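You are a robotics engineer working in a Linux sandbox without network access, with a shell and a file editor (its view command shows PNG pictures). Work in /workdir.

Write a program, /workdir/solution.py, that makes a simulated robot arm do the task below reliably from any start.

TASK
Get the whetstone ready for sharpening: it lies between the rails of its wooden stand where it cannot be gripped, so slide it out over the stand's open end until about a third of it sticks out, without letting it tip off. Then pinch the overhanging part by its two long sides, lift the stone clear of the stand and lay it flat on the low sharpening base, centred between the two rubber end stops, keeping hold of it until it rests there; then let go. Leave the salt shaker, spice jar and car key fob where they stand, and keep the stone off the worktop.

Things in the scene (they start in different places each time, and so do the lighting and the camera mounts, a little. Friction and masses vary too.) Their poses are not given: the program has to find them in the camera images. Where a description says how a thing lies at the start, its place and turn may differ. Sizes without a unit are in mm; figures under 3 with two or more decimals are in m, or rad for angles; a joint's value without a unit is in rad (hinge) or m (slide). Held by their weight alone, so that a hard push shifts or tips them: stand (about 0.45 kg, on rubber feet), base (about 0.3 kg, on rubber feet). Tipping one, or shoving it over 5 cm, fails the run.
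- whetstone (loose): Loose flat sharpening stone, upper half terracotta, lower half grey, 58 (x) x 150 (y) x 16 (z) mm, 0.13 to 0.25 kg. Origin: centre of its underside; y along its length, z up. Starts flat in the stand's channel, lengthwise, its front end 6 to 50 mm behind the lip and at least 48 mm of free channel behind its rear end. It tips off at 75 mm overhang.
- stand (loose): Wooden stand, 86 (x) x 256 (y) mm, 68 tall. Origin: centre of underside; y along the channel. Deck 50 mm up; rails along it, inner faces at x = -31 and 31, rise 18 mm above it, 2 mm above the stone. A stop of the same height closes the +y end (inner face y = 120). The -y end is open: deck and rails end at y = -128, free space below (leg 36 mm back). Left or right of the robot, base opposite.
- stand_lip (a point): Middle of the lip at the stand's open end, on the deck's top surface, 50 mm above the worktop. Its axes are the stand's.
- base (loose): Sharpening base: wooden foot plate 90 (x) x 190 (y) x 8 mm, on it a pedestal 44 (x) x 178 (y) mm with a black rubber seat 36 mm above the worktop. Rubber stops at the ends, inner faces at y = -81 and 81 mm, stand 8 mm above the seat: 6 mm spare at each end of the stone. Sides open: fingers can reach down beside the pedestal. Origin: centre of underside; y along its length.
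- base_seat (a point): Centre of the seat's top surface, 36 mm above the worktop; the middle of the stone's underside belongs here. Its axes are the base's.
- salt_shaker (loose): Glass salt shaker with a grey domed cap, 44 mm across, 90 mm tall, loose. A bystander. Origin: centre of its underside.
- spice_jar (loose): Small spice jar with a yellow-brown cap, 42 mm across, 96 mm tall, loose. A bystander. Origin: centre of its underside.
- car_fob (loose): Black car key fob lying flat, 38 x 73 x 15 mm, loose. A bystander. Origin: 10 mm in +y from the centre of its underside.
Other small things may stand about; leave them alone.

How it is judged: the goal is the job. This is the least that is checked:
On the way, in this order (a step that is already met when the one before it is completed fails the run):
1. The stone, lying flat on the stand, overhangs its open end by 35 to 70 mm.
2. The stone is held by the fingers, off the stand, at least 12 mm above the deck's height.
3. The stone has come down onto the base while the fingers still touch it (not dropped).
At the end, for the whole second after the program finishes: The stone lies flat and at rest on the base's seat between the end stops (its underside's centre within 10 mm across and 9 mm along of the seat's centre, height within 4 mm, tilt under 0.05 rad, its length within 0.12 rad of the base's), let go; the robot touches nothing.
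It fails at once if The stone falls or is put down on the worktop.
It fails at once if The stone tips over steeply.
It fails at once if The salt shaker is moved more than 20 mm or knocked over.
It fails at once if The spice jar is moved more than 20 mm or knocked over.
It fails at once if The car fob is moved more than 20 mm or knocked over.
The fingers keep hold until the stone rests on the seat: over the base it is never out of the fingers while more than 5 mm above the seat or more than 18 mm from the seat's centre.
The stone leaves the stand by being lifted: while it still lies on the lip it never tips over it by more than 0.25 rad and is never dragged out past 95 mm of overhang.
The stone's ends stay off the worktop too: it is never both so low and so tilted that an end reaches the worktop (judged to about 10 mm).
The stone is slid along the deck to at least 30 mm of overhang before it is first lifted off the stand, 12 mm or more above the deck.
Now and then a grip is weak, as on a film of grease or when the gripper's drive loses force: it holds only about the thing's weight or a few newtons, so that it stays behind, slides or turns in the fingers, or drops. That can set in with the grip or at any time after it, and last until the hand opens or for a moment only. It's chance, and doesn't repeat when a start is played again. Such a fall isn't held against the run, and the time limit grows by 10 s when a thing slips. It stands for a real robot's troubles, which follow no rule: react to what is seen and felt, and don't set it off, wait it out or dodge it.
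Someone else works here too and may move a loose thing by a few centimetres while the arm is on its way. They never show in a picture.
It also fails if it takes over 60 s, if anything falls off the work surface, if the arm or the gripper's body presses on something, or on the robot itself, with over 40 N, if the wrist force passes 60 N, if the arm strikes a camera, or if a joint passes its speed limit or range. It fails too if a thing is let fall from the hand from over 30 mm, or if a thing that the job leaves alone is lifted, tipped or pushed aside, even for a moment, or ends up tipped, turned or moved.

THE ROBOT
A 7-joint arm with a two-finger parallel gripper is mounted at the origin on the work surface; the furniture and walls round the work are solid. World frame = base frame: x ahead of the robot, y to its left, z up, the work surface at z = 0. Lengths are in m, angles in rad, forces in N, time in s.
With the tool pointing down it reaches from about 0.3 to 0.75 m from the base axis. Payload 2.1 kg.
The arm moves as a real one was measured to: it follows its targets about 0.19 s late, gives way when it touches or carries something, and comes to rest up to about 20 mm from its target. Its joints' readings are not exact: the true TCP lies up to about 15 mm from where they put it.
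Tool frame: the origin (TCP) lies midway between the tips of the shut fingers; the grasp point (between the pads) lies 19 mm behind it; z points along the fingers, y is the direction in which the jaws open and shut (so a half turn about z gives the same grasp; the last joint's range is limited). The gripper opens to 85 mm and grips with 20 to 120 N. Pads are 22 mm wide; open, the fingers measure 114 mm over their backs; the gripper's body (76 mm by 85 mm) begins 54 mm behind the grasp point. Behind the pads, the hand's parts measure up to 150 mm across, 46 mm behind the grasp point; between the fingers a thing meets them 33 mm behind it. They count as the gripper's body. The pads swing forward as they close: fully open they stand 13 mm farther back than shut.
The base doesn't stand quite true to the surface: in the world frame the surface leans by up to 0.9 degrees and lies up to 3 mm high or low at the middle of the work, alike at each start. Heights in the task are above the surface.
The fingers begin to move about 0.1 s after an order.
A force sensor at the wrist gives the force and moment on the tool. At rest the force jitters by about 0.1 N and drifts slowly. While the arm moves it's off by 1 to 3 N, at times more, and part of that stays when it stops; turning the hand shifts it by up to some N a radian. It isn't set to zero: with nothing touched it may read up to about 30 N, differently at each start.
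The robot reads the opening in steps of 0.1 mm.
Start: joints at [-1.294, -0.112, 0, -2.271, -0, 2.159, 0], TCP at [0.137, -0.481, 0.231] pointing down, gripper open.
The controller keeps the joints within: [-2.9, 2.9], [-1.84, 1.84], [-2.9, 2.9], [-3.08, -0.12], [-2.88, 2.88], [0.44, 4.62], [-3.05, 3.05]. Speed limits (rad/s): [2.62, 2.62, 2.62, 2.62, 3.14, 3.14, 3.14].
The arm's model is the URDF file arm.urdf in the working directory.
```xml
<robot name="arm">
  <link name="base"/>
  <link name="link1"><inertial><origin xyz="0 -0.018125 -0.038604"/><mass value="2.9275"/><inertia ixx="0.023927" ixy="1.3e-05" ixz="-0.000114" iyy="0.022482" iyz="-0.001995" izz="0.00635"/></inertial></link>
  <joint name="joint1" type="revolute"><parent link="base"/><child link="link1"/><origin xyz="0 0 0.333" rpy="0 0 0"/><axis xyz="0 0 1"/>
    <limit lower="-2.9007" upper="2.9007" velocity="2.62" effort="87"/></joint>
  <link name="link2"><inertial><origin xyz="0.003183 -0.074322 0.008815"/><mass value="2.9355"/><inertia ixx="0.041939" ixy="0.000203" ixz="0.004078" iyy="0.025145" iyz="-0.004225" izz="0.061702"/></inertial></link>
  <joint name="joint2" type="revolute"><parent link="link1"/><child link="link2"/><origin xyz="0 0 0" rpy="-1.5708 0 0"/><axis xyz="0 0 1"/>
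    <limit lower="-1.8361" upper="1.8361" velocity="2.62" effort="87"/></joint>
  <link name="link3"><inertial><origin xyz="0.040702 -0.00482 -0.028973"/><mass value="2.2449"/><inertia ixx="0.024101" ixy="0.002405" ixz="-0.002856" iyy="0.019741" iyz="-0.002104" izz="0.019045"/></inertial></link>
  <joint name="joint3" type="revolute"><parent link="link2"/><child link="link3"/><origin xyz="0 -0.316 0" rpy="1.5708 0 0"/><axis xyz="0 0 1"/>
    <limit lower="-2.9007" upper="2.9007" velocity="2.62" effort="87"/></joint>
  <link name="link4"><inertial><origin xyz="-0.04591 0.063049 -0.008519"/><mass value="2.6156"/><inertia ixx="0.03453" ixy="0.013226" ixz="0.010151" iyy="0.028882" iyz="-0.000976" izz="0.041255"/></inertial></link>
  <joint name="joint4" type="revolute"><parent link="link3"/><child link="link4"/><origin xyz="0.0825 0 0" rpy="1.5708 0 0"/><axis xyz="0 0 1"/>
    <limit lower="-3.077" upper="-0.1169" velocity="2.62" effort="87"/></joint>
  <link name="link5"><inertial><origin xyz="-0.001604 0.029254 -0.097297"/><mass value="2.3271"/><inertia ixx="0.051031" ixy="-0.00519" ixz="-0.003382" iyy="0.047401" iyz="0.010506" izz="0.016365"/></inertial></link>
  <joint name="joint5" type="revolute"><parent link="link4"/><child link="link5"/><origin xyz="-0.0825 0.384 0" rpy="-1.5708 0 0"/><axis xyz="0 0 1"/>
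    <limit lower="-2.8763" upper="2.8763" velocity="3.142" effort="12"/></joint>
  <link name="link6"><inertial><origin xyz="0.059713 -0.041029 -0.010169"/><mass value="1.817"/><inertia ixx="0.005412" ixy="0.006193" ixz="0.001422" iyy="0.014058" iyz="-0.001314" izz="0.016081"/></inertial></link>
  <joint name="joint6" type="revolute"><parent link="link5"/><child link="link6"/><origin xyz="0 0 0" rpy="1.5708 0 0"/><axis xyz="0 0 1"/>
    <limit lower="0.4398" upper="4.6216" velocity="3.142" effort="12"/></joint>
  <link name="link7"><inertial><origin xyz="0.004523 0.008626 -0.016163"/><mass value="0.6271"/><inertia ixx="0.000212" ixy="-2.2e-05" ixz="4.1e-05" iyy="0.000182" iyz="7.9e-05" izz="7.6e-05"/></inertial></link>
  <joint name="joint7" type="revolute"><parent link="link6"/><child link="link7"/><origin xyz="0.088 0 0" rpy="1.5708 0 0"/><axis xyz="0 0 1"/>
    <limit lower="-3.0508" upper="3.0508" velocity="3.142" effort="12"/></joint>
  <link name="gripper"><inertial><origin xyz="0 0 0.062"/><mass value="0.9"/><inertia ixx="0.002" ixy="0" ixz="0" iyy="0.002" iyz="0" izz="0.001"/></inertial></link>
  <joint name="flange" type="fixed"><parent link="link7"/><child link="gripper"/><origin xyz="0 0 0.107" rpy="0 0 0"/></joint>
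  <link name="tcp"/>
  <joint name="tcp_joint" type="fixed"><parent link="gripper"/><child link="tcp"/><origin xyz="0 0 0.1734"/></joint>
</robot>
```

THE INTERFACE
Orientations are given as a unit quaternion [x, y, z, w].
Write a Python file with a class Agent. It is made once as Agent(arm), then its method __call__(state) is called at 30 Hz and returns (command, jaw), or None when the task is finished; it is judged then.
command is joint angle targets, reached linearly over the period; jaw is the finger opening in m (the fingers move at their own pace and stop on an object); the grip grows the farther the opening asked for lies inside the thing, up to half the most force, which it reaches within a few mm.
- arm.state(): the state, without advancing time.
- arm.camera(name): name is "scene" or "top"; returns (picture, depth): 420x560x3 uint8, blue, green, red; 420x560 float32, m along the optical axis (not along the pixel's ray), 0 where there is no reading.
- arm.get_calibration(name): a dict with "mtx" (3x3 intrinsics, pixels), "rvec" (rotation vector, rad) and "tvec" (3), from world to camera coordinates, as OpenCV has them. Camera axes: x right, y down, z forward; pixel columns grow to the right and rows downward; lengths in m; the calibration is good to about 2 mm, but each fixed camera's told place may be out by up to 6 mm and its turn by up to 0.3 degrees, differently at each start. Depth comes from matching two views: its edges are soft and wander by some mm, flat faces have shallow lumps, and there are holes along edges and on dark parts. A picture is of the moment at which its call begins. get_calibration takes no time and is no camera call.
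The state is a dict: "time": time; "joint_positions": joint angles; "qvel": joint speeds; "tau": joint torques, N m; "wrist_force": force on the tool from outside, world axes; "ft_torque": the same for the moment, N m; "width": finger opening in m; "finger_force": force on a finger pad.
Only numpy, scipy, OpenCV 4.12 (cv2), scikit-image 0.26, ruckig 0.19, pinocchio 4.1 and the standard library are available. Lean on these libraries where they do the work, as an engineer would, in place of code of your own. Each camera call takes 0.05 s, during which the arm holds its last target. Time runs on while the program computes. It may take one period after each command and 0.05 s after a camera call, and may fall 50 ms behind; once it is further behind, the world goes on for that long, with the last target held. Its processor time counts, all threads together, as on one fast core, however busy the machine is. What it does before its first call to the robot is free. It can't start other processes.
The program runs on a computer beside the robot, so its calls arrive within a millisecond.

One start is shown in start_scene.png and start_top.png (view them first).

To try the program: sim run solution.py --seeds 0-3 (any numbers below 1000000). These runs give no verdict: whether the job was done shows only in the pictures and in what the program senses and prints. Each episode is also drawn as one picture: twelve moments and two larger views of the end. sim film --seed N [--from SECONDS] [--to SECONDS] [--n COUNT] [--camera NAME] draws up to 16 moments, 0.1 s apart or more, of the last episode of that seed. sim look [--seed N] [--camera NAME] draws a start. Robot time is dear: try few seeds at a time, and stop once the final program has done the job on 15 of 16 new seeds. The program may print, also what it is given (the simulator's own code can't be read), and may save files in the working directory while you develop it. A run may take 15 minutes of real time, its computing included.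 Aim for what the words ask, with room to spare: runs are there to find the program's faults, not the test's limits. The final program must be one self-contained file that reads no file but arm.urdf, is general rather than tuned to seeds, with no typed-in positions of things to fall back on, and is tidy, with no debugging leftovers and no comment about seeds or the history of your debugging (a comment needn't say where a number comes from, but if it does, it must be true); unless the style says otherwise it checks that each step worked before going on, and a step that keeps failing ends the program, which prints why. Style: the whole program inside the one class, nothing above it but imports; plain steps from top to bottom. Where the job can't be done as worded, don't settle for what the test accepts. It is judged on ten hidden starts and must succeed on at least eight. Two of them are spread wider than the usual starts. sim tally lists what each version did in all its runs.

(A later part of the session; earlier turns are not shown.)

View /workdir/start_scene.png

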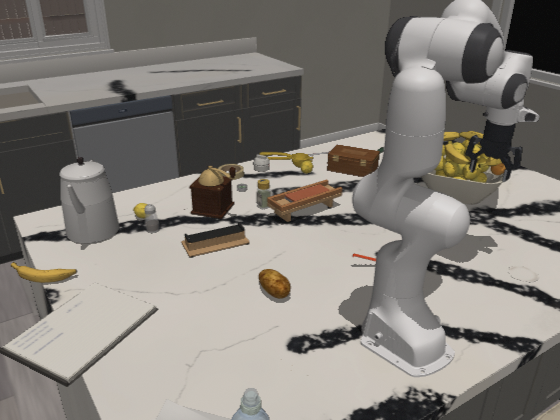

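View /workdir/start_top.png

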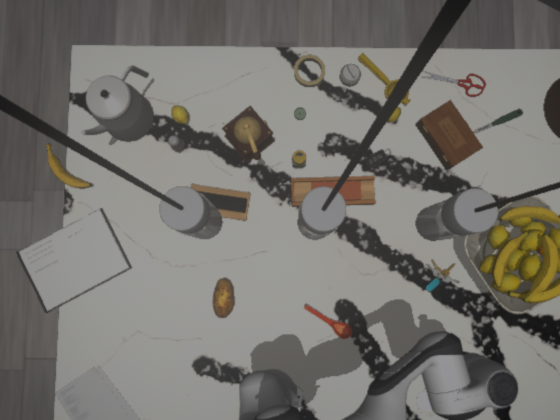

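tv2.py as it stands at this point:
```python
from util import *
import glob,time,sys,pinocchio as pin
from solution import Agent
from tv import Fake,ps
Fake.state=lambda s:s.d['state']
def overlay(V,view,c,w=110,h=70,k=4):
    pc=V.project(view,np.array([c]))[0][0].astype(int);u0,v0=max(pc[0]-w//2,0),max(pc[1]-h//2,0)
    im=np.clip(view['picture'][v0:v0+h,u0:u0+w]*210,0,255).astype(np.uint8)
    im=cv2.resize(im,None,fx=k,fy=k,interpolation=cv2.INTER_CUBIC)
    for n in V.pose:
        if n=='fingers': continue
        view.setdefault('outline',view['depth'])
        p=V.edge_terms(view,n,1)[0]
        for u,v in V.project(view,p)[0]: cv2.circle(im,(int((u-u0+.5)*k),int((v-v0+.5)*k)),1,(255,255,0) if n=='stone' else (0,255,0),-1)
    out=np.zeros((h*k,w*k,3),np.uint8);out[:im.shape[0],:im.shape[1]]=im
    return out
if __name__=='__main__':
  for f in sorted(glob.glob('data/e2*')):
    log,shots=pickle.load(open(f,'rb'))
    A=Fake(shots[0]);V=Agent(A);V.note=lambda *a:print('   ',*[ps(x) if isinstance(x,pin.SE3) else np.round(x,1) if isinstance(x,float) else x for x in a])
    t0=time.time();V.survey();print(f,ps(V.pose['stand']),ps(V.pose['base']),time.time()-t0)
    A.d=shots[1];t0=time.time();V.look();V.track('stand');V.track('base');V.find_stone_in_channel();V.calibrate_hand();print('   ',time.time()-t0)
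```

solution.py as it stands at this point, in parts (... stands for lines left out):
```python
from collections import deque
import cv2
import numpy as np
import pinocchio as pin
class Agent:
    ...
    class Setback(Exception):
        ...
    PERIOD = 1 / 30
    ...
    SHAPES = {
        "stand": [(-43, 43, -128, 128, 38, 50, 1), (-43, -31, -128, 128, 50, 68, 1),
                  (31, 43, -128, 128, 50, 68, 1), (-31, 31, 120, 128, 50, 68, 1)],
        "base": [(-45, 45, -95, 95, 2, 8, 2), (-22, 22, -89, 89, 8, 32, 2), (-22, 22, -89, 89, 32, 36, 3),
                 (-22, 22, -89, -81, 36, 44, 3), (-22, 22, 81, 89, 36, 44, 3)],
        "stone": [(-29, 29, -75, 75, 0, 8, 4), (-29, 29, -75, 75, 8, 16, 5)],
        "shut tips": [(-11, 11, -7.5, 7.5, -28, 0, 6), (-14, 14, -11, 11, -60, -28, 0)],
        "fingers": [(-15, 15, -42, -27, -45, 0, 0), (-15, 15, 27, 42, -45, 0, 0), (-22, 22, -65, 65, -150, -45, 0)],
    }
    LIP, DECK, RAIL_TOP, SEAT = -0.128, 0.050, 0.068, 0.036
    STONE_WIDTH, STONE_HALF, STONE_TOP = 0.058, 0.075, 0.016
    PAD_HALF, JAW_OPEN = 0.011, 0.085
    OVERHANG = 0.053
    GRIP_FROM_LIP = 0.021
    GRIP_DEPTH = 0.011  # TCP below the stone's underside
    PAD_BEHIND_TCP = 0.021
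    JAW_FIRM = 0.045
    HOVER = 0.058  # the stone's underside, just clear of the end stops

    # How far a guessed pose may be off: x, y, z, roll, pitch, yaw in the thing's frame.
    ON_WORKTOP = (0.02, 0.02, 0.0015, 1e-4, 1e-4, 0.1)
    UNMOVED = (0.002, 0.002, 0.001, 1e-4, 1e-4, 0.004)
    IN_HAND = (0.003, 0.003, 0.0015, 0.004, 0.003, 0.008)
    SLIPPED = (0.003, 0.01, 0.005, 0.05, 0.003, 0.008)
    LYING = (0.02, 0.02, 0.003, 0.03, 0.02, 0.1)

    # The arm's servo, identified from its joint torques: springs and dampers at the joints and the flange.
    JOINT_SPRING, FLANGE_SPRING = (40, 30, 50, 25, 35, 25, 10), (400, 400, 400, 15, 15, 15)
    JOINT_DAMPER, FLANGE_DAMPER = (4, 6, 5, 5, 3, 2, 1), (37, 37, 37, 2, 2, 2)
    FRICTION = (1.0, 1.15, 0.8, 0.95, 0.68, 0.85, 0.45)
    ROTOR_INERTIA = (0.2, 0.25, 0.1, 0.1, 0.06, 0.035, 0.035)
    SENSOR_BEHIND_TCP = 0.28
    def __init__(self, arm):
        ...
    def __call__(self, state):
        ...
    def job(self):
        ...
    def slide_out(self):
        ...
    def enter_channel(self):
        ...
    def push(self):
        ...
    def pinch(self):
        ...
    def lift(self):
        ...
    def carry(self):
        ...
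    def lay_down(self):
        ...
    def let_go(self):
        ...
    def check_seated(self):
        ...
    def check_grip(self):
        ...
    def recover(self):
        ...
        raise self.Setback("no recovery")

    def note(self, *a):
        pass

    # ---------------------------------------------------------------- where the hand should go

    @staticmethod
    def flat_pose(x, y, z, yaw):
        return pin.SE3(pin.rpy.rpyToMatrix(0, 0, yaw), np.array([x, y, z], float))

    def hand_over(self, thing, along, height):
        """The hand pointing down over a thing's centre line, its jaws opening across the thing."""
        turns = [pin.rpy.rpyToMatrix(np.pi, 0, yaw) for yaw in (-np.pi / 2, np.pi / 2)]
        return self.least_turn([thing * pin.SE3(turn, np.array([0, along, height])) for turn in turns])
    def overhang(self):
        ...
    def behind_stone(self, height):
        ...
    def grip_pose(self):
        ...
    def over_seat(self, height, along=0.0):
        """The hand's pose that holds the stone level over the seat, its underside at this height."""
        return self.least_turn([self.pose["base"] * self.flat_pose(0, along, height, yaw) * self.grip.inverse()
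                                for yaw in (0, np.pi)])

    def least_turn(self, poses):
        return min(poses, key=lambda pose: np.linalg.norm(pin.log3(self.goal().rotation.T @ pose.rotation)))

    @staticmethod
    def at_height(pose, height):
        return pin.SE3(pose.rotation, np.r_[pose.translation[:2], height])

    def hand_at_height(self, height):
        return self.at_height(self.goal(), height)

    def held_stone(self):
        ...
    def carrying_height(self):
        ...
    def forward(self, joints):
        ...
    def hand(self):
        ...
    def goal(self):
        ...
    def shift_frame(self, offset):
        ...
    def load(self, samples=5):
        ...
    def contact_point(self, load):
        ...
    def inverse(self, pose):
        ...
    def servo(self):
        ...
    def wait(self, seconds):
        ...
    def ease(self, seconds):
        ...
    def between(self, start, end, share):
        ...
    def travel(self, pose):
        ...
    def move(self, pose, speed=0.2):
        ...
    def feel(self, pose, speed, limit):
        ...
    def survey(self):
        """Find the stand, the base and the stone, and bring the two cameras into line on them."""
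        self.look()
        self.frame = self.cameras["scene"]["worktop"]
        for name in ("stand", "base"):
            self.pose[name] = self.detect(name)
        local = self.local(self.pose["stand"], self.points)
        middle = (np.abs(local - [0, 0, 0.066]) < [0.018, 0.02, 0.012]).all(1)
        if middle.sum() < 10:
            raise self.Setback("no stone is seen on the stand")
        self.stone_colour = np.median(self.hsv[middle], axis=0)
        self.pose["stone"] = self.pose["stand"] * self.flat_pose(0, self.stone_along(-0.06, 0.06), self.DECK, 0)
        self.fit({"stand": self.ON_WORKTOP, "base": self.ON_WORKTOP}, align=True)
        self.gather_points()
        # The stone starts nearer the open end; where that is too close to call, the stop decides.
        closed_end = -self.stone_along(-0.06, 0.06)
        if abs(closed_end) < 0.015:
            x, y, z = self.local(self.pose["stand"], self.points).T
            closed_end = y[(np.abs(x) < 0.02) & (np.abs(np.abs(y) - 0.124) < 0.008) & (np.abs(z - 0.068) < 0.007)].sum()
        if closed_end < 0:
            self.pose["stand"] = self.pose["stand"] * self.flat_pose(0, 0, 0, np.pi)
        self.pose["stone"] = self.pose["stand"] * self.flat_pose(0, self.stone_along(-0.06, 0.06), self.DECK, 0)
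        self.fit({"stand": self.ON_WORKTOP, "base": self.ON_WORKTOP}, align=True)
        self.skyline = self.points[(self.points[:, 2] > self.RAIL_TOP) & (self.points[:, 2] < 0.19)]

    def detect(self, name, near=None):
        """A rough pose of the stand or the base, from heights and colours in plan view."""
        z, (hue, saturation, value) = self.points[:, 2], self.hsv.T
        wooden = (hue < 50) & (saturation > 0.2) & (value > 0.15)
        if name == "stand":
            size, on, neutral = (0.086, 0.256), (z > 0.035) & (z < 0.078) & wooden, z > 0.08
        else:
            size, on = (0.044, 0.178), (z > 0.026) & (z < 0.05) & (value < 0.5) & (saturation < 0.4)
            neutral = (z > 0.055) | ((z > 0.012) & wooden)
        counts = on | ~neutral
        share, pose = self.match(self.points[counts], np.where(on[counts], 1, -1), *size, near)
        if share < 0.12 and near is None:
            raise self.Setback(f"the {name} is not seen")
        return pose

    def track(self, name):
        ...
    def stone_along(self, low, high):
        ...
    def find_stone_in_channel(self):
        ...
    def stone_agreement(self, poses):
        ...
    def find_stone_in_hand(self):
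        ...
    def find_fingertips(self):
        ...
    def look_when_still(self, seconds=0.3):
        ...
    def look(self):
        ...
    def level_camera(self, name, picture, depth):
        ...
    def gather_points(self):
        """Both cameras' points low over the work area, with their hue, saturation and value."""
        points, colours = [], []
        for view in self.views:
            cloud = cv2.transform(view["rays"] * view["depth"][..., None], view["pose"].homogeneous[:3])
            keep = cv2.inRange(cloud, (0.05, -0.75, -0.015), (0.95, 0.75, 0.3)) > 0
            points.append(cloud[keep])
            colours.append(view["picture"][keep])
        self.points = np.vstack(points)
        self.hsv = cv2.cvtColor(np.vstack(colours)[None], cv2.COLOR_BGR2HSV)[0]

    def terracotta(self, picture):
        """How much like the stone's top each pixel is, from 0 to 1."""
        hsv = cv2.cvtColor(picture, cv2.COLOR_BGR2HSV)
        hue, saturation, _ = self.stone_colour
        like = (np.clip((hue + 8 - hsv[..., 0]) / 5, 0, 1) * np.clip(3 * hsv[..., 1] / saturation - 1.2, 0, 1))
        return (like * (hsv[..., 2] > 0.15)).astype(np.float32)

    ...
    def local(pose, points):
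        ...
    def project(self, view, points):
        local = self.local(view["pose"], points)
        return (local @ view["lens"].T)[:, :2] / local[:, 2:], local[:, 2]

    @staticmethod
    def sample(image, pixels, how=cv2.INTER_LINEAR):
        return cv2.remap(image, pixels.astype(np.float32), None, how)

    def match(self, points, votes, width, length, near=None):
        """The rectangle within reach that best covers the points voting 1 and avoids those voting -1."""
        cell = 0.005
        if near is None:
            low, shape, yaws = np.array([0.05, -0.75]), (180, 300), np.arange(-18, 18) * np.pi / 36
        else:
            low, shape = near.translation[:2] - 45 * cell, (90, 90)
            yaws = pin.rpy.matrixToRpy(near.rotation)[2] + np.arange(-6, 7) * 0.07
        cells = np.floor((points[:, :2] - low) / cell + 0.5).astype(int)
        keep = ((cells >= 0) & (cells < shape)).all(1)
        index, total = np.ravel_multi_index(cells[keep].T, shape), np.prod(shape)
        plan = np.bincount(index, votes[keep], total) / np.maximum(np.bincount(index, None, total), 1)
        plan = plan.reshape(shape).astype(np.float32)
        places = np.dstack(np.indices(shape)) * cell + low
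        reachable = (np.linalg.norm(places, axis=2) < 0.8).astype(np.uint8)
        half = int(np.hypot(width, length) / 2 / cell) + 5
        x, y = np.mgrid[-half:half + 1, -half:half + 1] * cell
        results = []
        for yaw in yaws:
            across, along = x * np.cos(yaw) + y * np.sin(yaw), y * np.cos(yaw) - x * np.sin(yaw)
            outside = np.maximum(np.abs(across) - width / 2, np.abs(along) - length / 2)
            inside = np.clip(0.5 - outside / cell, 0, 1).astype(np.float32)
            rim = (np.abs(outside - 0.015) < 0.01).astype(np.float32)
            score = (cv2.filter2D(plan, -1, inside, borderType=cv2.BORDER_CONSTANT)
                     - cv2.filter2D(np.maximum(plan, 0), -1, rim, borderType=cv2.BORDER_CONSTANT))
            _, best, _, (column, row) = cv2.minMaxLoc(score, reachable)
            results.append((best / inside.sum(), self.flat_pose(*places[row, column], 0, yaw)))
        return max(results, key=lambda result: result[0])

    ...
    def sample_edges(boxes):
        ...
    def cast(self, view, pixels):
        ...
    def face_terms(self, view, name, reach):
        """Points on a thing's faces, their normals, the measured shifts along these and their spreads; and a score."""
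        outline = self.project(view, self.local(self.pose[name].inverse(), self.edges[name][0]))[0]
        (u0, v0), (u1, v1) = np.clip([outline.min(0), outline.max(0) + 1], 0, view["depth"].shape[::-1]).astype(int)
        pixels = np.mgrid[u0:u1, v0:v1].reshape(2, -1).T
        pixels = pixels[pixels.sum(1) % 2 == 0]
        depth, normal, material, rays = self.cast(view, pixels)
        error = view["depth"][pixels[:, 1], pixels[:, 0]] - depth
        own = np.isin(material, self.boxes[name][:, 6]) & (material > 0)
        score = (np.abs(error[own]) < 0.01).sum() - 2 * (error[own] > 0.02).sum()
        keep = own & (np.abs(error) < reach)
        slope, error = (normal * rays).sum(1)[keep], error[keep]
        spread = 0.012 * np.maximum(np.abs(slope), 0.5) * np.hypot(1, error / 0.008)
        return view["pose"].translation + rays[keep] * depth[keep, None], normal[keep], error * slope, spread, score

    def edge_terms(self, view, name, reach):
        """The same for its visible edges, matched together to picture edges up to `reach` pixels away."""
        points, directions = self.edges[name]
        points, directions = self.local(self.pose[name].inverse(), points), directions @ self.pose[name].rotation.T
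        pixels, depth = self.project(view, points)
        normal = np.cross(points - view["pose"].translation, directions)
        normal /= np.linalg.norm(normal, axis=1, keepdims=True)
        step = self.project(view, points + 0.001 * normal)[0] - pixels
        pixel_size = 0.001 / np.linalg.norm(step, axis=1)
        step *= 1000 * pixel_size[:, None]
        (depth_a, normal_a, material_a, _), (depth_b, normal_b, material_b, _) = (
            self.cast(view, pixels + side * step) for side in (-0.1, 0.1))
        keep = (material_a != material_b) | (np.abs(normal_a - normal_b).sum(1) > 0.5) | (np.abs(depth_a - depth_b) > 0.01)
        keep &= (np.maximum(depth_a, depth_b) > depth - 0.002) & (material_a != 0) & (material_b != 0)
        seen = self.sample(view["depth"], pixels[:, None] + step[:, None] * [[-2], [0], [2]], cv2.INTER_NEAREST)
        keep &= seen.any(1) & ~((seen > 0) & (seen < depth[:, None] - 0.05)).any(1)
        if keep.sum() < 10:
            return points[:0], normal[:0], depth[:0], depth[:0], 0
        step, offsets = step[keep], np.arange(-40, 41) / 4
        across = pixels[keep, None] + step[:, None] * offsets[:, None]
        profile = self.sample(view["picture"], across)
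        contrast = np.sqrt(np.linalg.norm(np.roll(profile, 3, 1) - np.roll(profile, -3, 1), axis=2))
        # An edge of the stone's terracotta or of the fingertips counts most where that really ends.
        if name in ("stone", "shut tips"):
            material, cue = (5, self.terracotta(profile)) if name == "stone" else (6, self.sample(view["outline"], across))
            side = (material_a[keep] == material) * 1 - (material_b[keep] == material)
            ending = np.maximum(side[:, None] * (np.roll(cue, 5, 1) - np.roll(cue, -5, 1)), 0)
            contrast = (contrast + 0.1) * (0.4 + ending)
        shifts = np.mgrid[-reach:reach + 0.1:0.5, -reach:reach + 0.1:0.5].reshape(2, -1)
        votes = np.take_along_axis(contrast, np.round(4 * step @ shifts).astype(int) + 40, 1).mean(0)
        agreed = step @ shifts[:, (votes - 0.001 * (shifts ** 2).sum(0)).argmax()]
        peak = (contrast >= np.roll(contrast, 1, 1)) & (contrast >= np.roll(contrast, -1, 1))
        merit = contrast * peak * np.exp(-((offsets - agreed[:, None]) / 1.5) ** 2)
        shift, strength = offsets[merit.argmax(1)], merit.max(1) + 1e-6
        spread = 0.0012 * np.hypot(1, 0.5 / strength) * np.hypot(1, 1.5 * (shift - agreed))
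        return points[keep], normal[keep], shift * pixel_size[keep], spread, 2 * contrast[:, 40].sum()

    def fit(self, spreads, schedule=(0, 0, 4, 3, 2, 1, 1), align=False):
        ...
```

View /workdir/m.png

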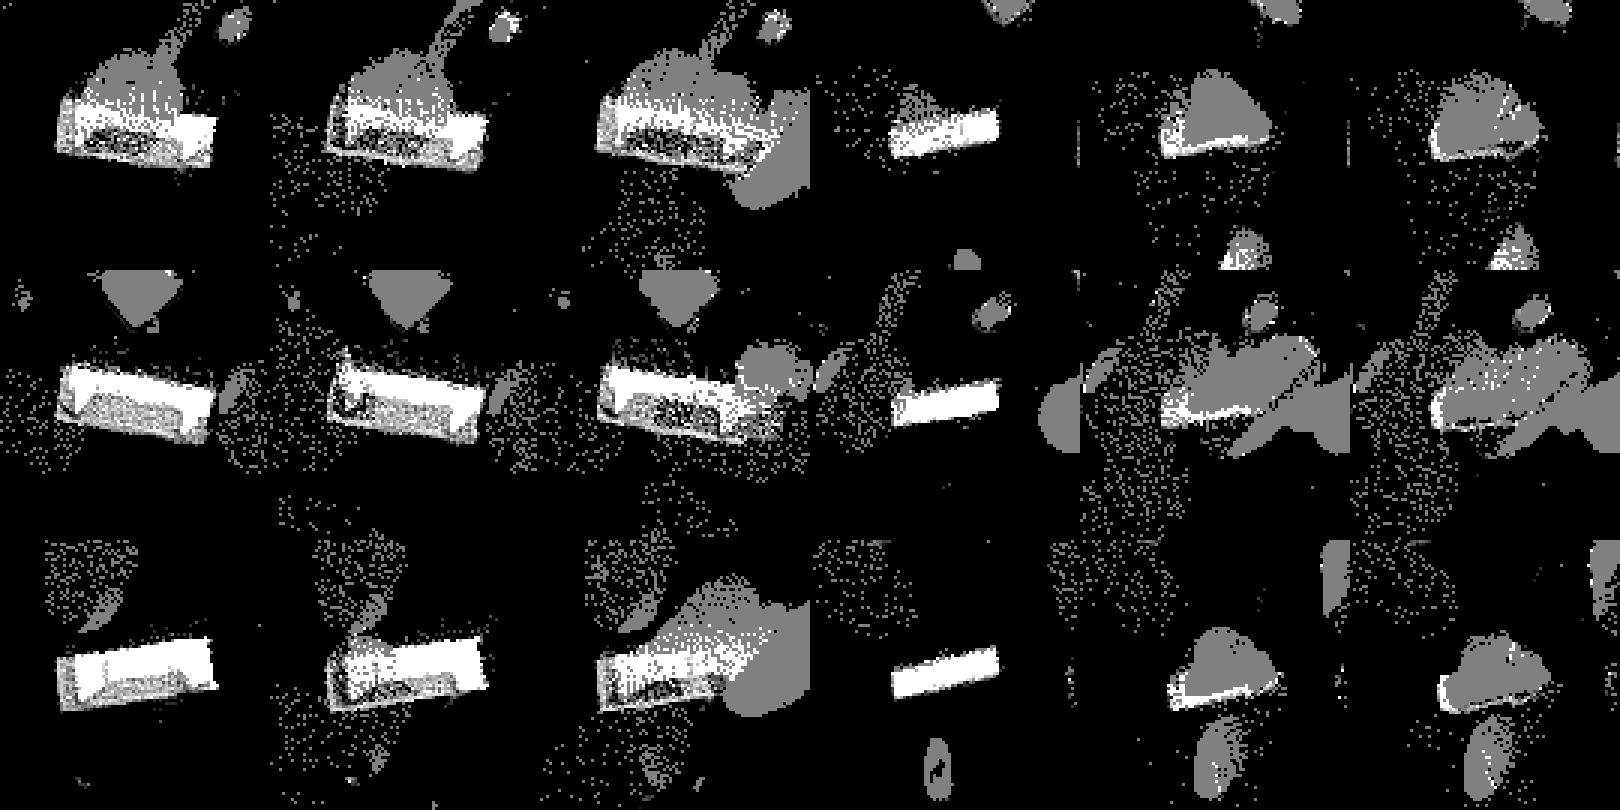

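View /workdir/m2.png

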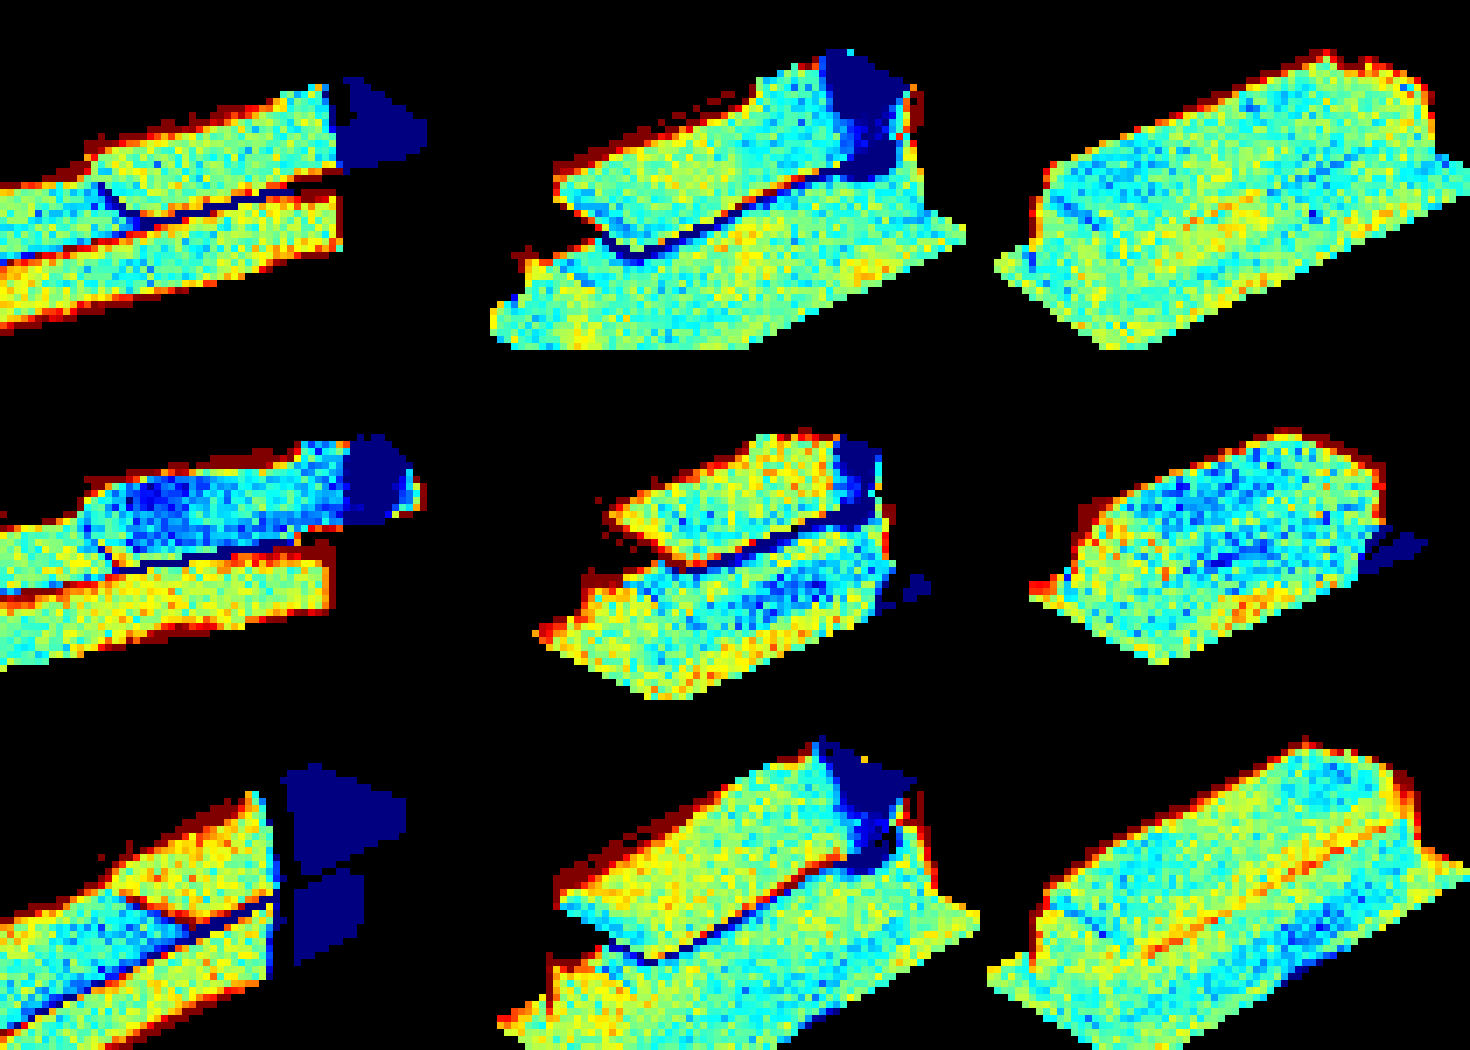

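```bash
cd /workdir; cat > ed.py <<'E'
s=open('solution.py').read()
def sub(a,b,new):
    global s
    i=s.index(a);j=s.index(b,i);s=s[:i]+new+s[j:]
def rep(a,b):
    global s
    assert a in s,a
    s=s.replace(a,b)
def save(): open('solution.py','w').write(s)
E
cat > bench.py <<'E'
from tv2 import *
from multiprocessing import Pool
def one(f):
    rng=np.random.default_rng(0);out=[];sc=[]
    log,shots=pickle.load(open(f,'rb'))
    A=Fake(shots[0]);V=Agent(A);V.survey()
    for d in shots[3:]:
        fits=[x for x in d['fits'] if 'stone' in x[0]]
        if not fits: continue
        A.d=d;V.look();P={n:pin.SE3(p) for n,p in fits[0][1].items()}
        rel=P['base'].actInv(P['stone'])
        if abs(rel.translation[:2]).max()>.04: continue
        V.pose=dict(P);V.fit({'base':V.ON_WORKTOP});P['base']=V.pose['base'];rel=P['base'].actInv(P['stone'])
        z=rel.translation[2] if rel.translation[2]>.045 else .036
        R=[];B=[]
        for k in range(10):
            V.pose=dict(P);V.pose['stone']=P['base']*V.flat_pose(*(rel.translation[:2]+rng.uniform(-.008,.008,2)),z+rng.normal()*.001,rng.normal()*.01)
            V.fit({'stone':V.IN_HAND},(4,3,2,1,1));R.append(ps(P['base'].actInv(V.pose['stone'])))
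            V.pose['base']=P['base']*V.flat_pose(*rng.uniform(-.008,.008,2),0,rng.normal()*.03);V.fit({'base':V.ON_WORKTOP});B.append(ps(P['base'].actInv(V.pose['base'])))
        V.pose=dict(P);V.pose['stone']=P['base']*V.flat_pose(*np.median(R,0)[:2]/1e3,z,0);V.fit({'stone':(.01,.01,.01,.05,.003,.008)},(2,1,1));fr=ps(P['base'].actInv(V.pose['stone']))
        out.append(f"{f[-10:-4]} {d['state']['time']:.1f} z={z*1e3:.0f} med {np.median(R,0)[[0,1,2,3,5]]} sd {np.std(R,0)[:3]} base sd {np.std(B,0)[[0,1,5]]} free {fr[:4]}");sc.append(np.r_[np.std(R,0)[:2],np.std(B,0)[:2]])
    return out,sc
if __name__=='__main__':
    with Pool(4) as p: r=p.map(one,sorted(glob.glob('data/r_*'))[:int(sys.argv[1]) if len(sys.argv)>1 else 99])
    for o,_ in r: print('\n'.join(o))
    print(np.round(np.mean(sum([s for _,s in r],[]),0),2).tolist())
E
python3 - <<'E'
exec(open('ed.py').read())
rep('IN_HAND = (0.003, 0.003, 0.0015, 0.004, 0.003, 0.008)','IN_HAND = (0.006, 0.006, 0.0015, 0.004, 0.003, 0.008)')
save()
E
OMP_NUM_THREADS=1 python3 bench.py | tail -1
python3 - <<'E'
exec(open('ed.py').read())
rep('np.where(on[counts], 1, -1)','on[counts]')
rep('def match(self, points, votes, width','def match(self, points, on, width')
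rep('that best covers the points voting 1 and avoids those voting -1','that best covers the points that are `on` the thing and avoids the others')
rep('''        plan = np.bincount(index, votes[keep], total) / np.maximum(np.bincount(index, None, total), 1)
''','''        pro, contra = 4 * np.bincount(index, on[keep], total), np.bincount(index, ~on[keep], total)
        plan = (pro - contra) / np.maximum(pro + contra, 1)
''')
sub('''        (u0, v0), (u1, v1) =''','''        return view["pose"].translation + rays[keep]''','''        low, high = np.clip([outline.min(0) - 2, outline.max(0) + 3], 0, np.array(view["depth"].shape[::-1]) - 1).astype(int)
        grid = np.mgrid[low[0]:high[0] + 1:2, low[1]:high[1] + 1:2]
        pixels = grid.reshape(2, -1).T
        depth, normal, material, rays = self.cast(view, pixels)
        error = view["depth"][pixels[:, 1], pixels[:, 0]] - depth
        own = np.isin(material, self.boxes[name][:, 6]) & (material > 0)
        score = 2 * (np.abs(error[own]) < 0.01).sum() - 4 * (error[own] > 0.025).sum()
        # Measured depth is smeared across steps, and its lumps do not average out below a few mm.
        steps = cv2.morphologyEx(depth.reshape(grid.shape[1:]), cv2.MORPH_GRADIENT, np.ones((3, 3))).ravel()
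        keep = own & (steps < 0.04) & (np.abs(error) < reach)
        slope, error = (normal * rays).sum(1)[keep], error[keep]
        spread = 0.002 * np.sqrt(keep.sum() + 4) * np.maximum(np.abs(slope), 0.5) * np.hypot(1, error / 0.012)
''')
rep('''            keep = cv2.inRange(cloud, (0.05, -0.75, -0.015), (0.95, 0.75, 0.3)) > 0
''','''            keep = cv2.inRange(cloud, (0.05, -0.75, -0.015), (0.95, 0.75, 0.3)) > 0
            # Right beside something much nearer, readings float in mid-air.
            nearest = cv2.erode(np.where(view["depth"] > 0, view["depth"], np.float32(9)), np.ones((5, 5)))
            keep &= view["depth"] < nearest + 0.15
''')
save()
E
OMP_NUM_THREADS=1 python3 bench.py
```

```text
[0.21, 0.32, 0.11, 0.09]
017257 21.3 z=66 med [ 1.6  0.7 66.1 -5.5 12.9] sd [0.4 0.3 0.3] base sd [0.5 0.1 6.2] free [  1.4  -0.3  66.9 -38.3]
017257 23.8 z=36 med [ 1.4 -0.6 36.7 -0.8  4.4] sd [0.6 0.3 0.4] base sd [0.1 0.1 2.5] free [ 0.7 -0.3 37.1 -3.1]
017257 26.2 z=36 med [ 1.7 -1.  36.   1.3 -3.3] sd [0.3 0.2 0.2] base sd [0.1 0.1 1.8] free [ 1.9 -0.6 35.9  9.4]
018845 21.2 z=61 med [ -7.2  -3.7  62.2   4.5 -13.2] sd [0.8 0.1 0.4] base sd [0.1 0.  1.3] free [-9.  -2.8 63.  29.6]
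018845 22.4 z=55 med [-2.3 -0.5 55.6 -6.4  9.3] sd [0.8 0.2 0.5] base sd [0.1 0.  2.3] free [ -0.9  -1.3  55.5 -37.9]
018845 25.2 z=36 med [-2.5 -1.6 38.1 -0.4 -1. ] sd [0.5 0.1 0.3] base sd [0.1 0.  0.5] free [-3.4 -1.6 38.7 -3.1]
018845 27.6 z=36 med [-2.7 -1.5 37.4  2.5  0.6] sd [0.3 0.  0.1] base sd [0.1 0.  0.8] free [-3.  -1.4 37.7  9.2]
362506 20.4 z=61 med [-3.   1.4 62.1 -1.   7. ] sd [0.3 0.1 0.1] base sd [0.2 0.4 3.5] free [ -3.3   1.1  62.6 -10.1]
362506 22.8 z=36 med [ 0.7  1.5 37.5 -5.4 18. ] sd [0.3 0.1 0.1] base sd [0.1 0.2 2.1] free [ -0.2   0.6  39.5 -42.3]
362506 24.9 z=36 med [-0.6  4.4 38.5  1.2  3.4] sd [0.2 0.  0.1] base sd [0.1 0.4 2.4] free [-0.3  4.6 38.2  6.9]

369767 20.9 z=60 med [-4.8 -8.9 59.8 -0.9  2.4] sd [0.5 0.2 0.3] base sd [0.2 0.1 2.5] free [-5.2 -8.9 60.2 -4.6]
369767 23.5 z=36 med [ 2.4 -2.3 34.6 -1.4  1.1] sd [5.5 6.7 4.3] base sd [0.2 0.1 1.2] free [  2.2  -2.9  34.8 -10. ]
369767 25.7 z=36 med [-0.  -1.5 35.7 -0.1 -3.7] sd [0.6 1.6 0.4] base sd [0.1 0.  1.2] free [ 0.1 -2.4 35.7 -8.1]
371884 20.5 z=63 med [12.3 -1.4 63.7  3.2  6.6] sd [0.3 0.2 0.1] base sd [0.1 0.  1.9] free [12.5 -0.8 62.6 29.6]
371884 21.7 z=58 med [-0.4  0.1 58.6  3.4  2.6] sd [0.3 0.1 0.1] base sd [0.1 0.1 2.3] free [ 0.2  0.8 57.4 29.7]
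371884 24.1 z=36 med [-1.4  1.1 39.3  5.4 -3.6] sd [0.3 0.1 0.1] base sd [0.  0.  0.6] free [-0.7  2.2 37.7 46.7]
371884 26.3 z=36 med [-2.4  1.4 39.6  5.8 -2.4] sd [0.2 0.3 0.2] base sd [0.1 0.  1.4] free [-2.5  1.8 39.8 13.8]
[0.71, 0.63, 0.13, 0.1]
```

```bash
cd /workdir; python3 - <<'E'
exec(open('ed.py').read())
rep('''        return points[keep], normal[keep], shift * pixel_size''','''        # Edges tell direction, not distance: a thing's apparent size is too coarse a measure of that.
        sight = points.mean(0) - view["pose"].translation
        normal -= np.outer(normal @ sight, sight) / (sight @ sight)
        return points[keep], normal[keep], shift * pixel_size''')
save()
E
OMP_NUM_THREADS=1 python3 bench.py
cat > a.py <<'E'
from tv2 import *
rows=[]
for f in sorted(glob.glob('data/r_*')):
    log,shots=pickle.load(open(f,'rb'))
    A=Fake(shots[0]);V=Agent(A);V.survey();row=[];print(V.stone_colour*[1,100,100])
    for i in (3,5 if len(shots)>5 else 2):
        d=shots[i];A.d=d;V.look();v=V.views[0]
        P=pin.SE3([x for x in d['fits'] if 'stone' in x[1]][0][1]['stone']) if d['fits'][0][0] else P
        pc=V.project(v,P.translation[None])[0][0].astype(int);im=v['picture'][pc[1]-22:pc[1]+28,pc[0]-35:pc[0]+35].copy()
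        h=cv2.cvtColor(im,cv2.COLOR_BGR2HSV)
        row+=[np.clip(np.sqrt(im)*230,0,255),np.dstack([V.terracotta(im)*255]*3),cv2.applyColorMap(np.clip(((h[...,0]+180)%360-180)*5,0,255).astype(np.uint8),cv2.COLORMAP_JET)]
    rows.append(cv2.resize(np.hstack(row).astype(np.uint8),None,fx=4,fy=4,interpolation=0))
cv2.imwrite('m.png',np.vstack(rows))
E
python3 a.py
```

View /workdir/m.png

```text
017257 21.3 z=67 med [ 0.8  1.  66.6 -5.4 12.7] sd [0.4 0.3 0.3] base sd [0.5 0.1 5.5] free [ -0.2   0.2  67.8 -36.6]
017257 23.8 z=36 med [ 1.1 -0.5 36.9 -0.4  2.2] sd [0.6 0.3 0.4] base sd [0.1 0.1 2.3] free [ 0.2 -0.1 37.5 -3.2]
017257 26.2 z=36 med [ 0.9 -0.5 36.5  1.3 -3.2] sd [0.4 0.4 0.2] base sd [0.  0.1 2.1] free [ 0.8  0.1 36.6  9.7]
018845 21.2 z=61 med [ -7.7  -3.7  62.4   4.7 -13.2] sd [0.8 0.1 0.4] base sd [0.1 0.  1.1] free [-9.2 -2.6 63.  31.6]
018845 22.4 z=55 med [-2.  -0.5 55.5 -6.4 10.5] sd [0.9 0.2 0.5] base sd [0.2 0.  1.9] free [ -2.7  -0.8  56.6 -38.4]
018845 25.2 z=36 med [-3.  -1.6 38.4 -1.   0.4] sd [0.2 0.1 0.2] base sd [0.  0.  0.4] free [-4.2 -2.  39.3 -7.5]
018845 27.6 z=36 med [-3.2 -1.5 37.8  2.5  2.2] sd [0.3 0.1 0.2] base sd [0.1 0.  0.9] free [-3.5 -1.3 38.   9.9]
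362506 20.4 z=61 med [-2.8  1.9 62.1 -0.7  6.6] sd [0.2 0.  0.1] base sd [0.2 0.7 2.8] free [-3.2  1.8 62.7 -9.6]
362506 22.8 z=36 med [ 0.8  1.1 37.6 -5.5 18.9] sd [0.3 0.1 0.1] base sd [0.1 0.1 1.9] free [ -0.1   0.2  39.7 -43.9]
362506 24.9 z=36 med [-0.5  4.3 38.3  1.6  3.2] sd [0.2 0.2 0.1] base sd [0.2 0.4 3.9] free [-0.3  4.5 38.1  8.2]

369767 20.9 z=60 med [-5.9 -8.4 60.3 -1.   2.5] sd [0.4 0.2 0.3] base sd [0.2 0.1 1.8] free [ -6.7  -8.7  61.2 -16. ]
369767 23.5 z=36 med [ 1.8 -1.8 35.  -1.5  1.6] sd [6.4 7.  5. ] base sd [0.2 0.1 1. ] free [  1.8  -2.3  35.3 -10. ]
369767 25.7 z=36 med [-0.6 -1.2 36.1  0.4 -4.6] sd [0.4 2.5 0.2] base sd [0.1 0.  1.4] free [-0.6 -1.5 36.1 -4.3]
371884 20.5 z=62 med [12.7 -1.7 63.3  3.3  5.9] sd [0.3 0.2 0.1] base sd [0.1 0.  1.9] free [12.9 -1.  62.  32. ]
371884 21.7 z=58 med [-0.4  0.1 58.6  3.2  2.4] sd [0.3 0.2 0.1] base sd [0.  0.1 2. ] free [-0.   0.9 57.6 30. ]
371884 24.1 z=36 med [-1.6  1.2 39.3  5.3 -3.6] sd [0.3 0.1 0.1] base sd [0.  0.  0.6] free [-0.5  2.1 37.4 46.7]
371884 26.3 z=36 med [-2.1  1.5 39.5  5.2 -1.7] sd [0.3 0.2 0.2] base sd [0.1 0.  1.3] free [-2.8  1.9 39.9 12. ]
[0.75, 0.72, 0.13, 0.12]
[15.2 53.7 82.4]
[ 22.1  64.8 100.9]
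[16.  52.7 78.9]
[ 20.8  67.  100.6]
[17.6 55.8 94.3]
[18.6 63.4 88.6]
```

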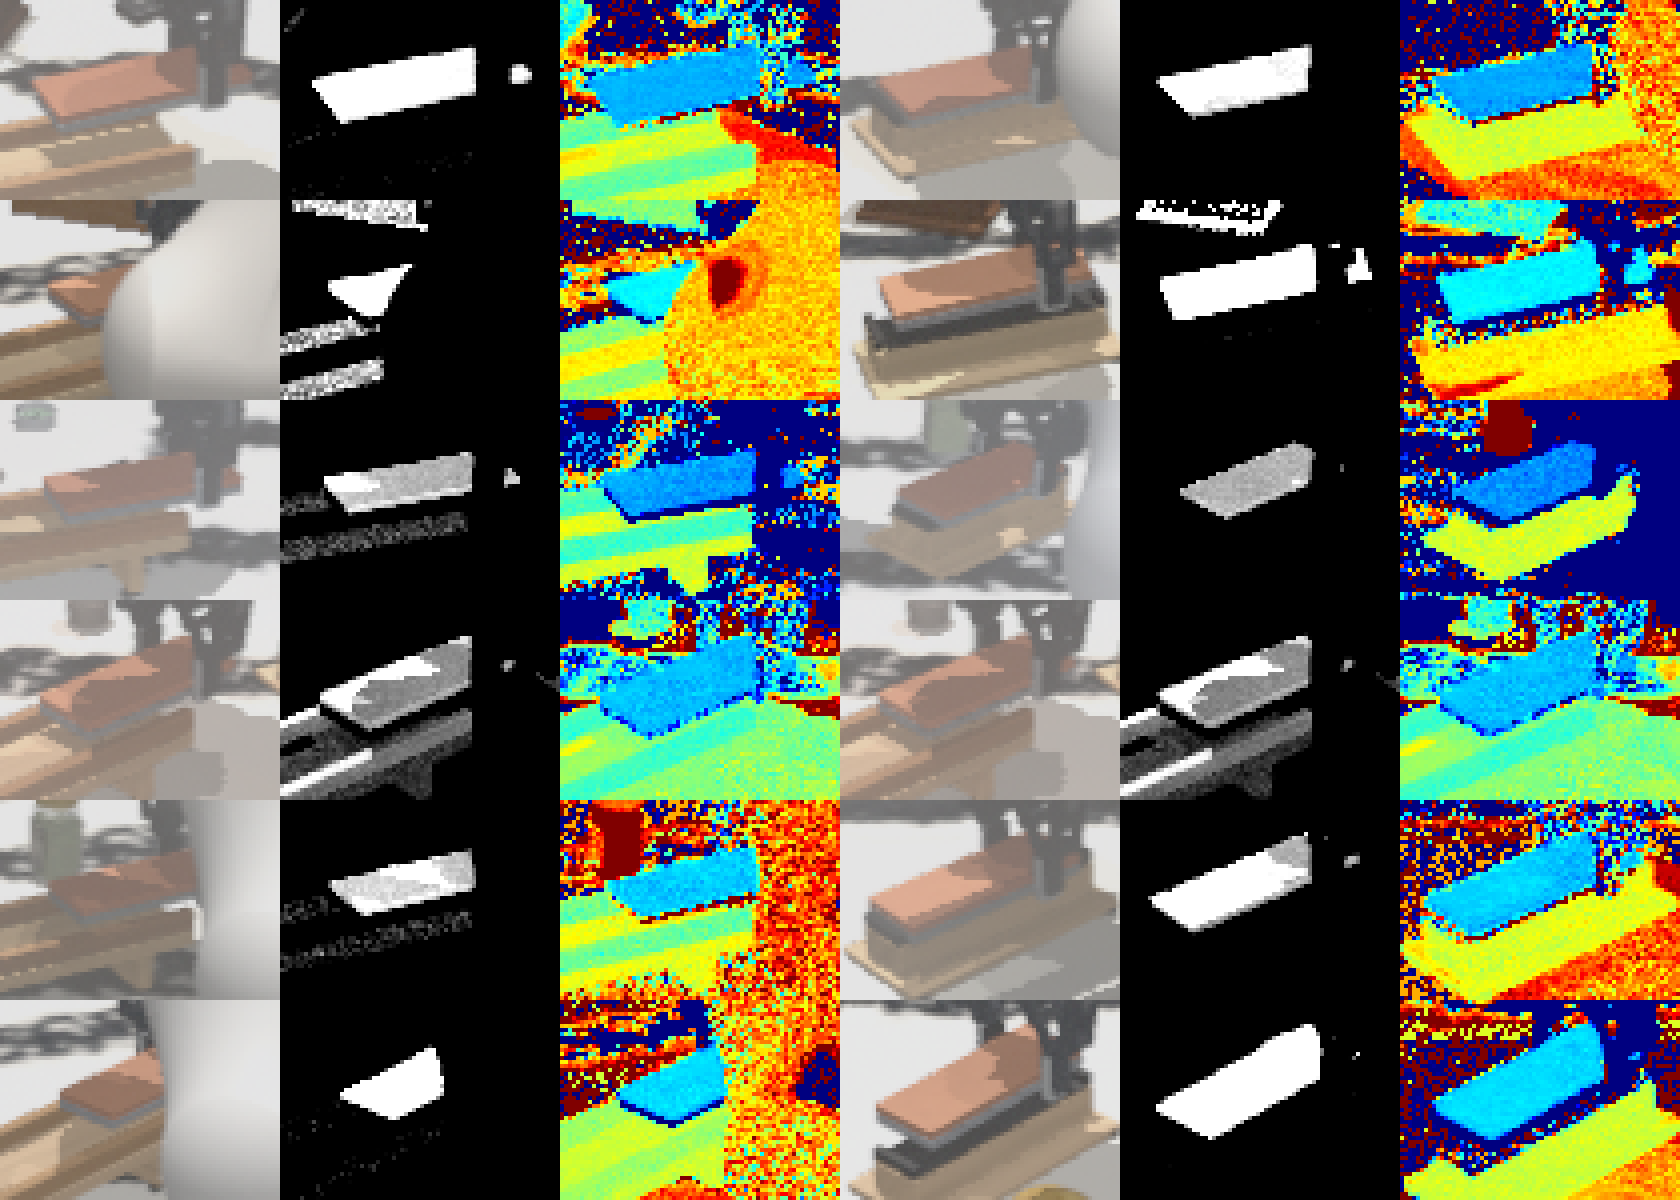

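```bash
cd /workdir; python3 - <<'E'
exec(open('ed.py').read())
sub('''        hue, saturation, _ = self.stone_colour''','''    @staticmethod
    def local''','''        like = np.clip((self.stone_hue + 7 - hsv[..., 0]) / 4, 0, 1) * np.clip(10 * hsv[..., 1] - 1.6, 0, 1)
        return (like * (hsv[..., 2] > 0.12)).astype(np.float32)

''')
rep('self.stone_colour = np.median(self.hsv[middle], axis=0)','self.stone_hue = np.median(self.hsv[middle, 0])')
rep('contrast = (contrast + 0.1) * (0.4 + ending)','contrast = (0.3 * contrast + 0.3) * ending + 0.2 * contrast')
save()
E
OMP_NUM_THREADS=1 python3 bench.py
```

```text
017257 21.3 z=67 med [ 0.5  1.6 66.5 -4.9 10.6] sd [0.4 0.3 0.3] base sd [0.5 0.1 5.6] free [ -0.6   0.3  68.  -44.6]
017257 23.8 z=36 med [ 0.8  0.4 36.8 -0.6  2.2] sd [0.6 0.4 0.4] base sd [0.1 0.1 2.3] free [-0.1  0.6 37.5 -4. ]
017257 26.2 z=36 med [ 0.9  3.9 36.3  0.3 -5.5] sd [0.4 0.6 0.2] base sd [0.1 0.1 1.8] free [ 0.5  2.6 36.5  3.6]
018845 21.2 z=61 med [-8.5 -3.4 62.1  2.1 -6.1] sd [0.5 0.2 0.5] base sd [0.1 0.  0.9] free [-9.1 -2.6 63.4 16.4]
018845 22.4 z=55 med [-3.  -0.3 54.8 -2.1  3. ] sd [1.1 0.1 0.6] base sd [0.2 0.  2.1] free [ -3.8  -0.5  55.2 -14.7]
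018845 25.2 z=36 med [-2.3 -1.4 38.2 -0.  -3. ] sd [0.3 0.2 0.2] base sd [0.1 0.  0.3] free [-2.9 -1.5 38.6 -4.8]
018845 27.6 z=36 med [-2.6 -1.7 37.5  1.5 -1.3] sd [0.3 0.1 0.2] base sd [0.1 0.  0.6] free [-3.1 -1.6 37.8  5.7]
362506 20.4 z=61 med [-1.8  3.  61.7 -2.  12.6] sd [0.3 0.2 0.1] base sd [0.1 1.4 1.2] free [ -2.6   2.3  62.5 -21.7]
362506 22.8 z=36 med [ 0.9  1.1 37.4 -4.9 15.8] sd [0.2 0.1 0.2] base sd [0.1 0.2 1.9] free [  0.1   0.3  39.3 -43.8]
362506 24.9 z=36 med [-0.7  5.  38.3  0.   3. ] sd [0.4 0.2 0.3] base sd [0.2 0.5 3.5] free [-0.9  4.8 38.5  2. ]

369767 20.9 z=60 med [-5.8 -7.1 60.2  0.4 -1.7] sd [0.5 2.3 0.3] base sd [0.2 0.  2. ] free [-6.4 -6.7 60.6  3.9]
369767 23.5 z=36 med [ 1.9 -0.2 35.4  0.   1.1] sd [0.7 0.4 0.5] base sd [0.2 0.1 1.3] free [ 2.2 -0.5 35.3 -2.5]
369767 25.7 z=36 med [-0.1  5.5 36.   2.  -6.2] sd [0.3 1.  0.2] base sd [0.  0.  1.6] free [ 0.1  5.3 36.  10.4]
371884 20.5 z=62 med [13.9  2.  60.4 -2.   3.2] sd [0.3 0.3 0.3] base sd [0.1 0.1 1.6] free [ 13.7   2.1  61.2 -11.5]
371884 21.7 z=58 med [ 0.8  2.7 56.3 -0.1 -2.2] sd [0.5 1.  0.9] base sd [0.1 0.1 1.4] free [  1.2   2.9  56.1 -22.8]
371884 24.1 z=36 med [-1.2  1.7 38.9  4.2 -5. ] sd [0.5 0.3 0.2] base sd [0.  0.  0.5] free [-0.3  3.1 36.6 57.7]
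371884 26.3 z=36 med [-2.1  1.7 39.2  1.6 -5. ] sd [0.3 0.3 0.2] base sd [0.1 0.  1.7] free [-2.1  2.1 39.8  2.1]
[0.45, 0.48, 0.12, 0.17]
```

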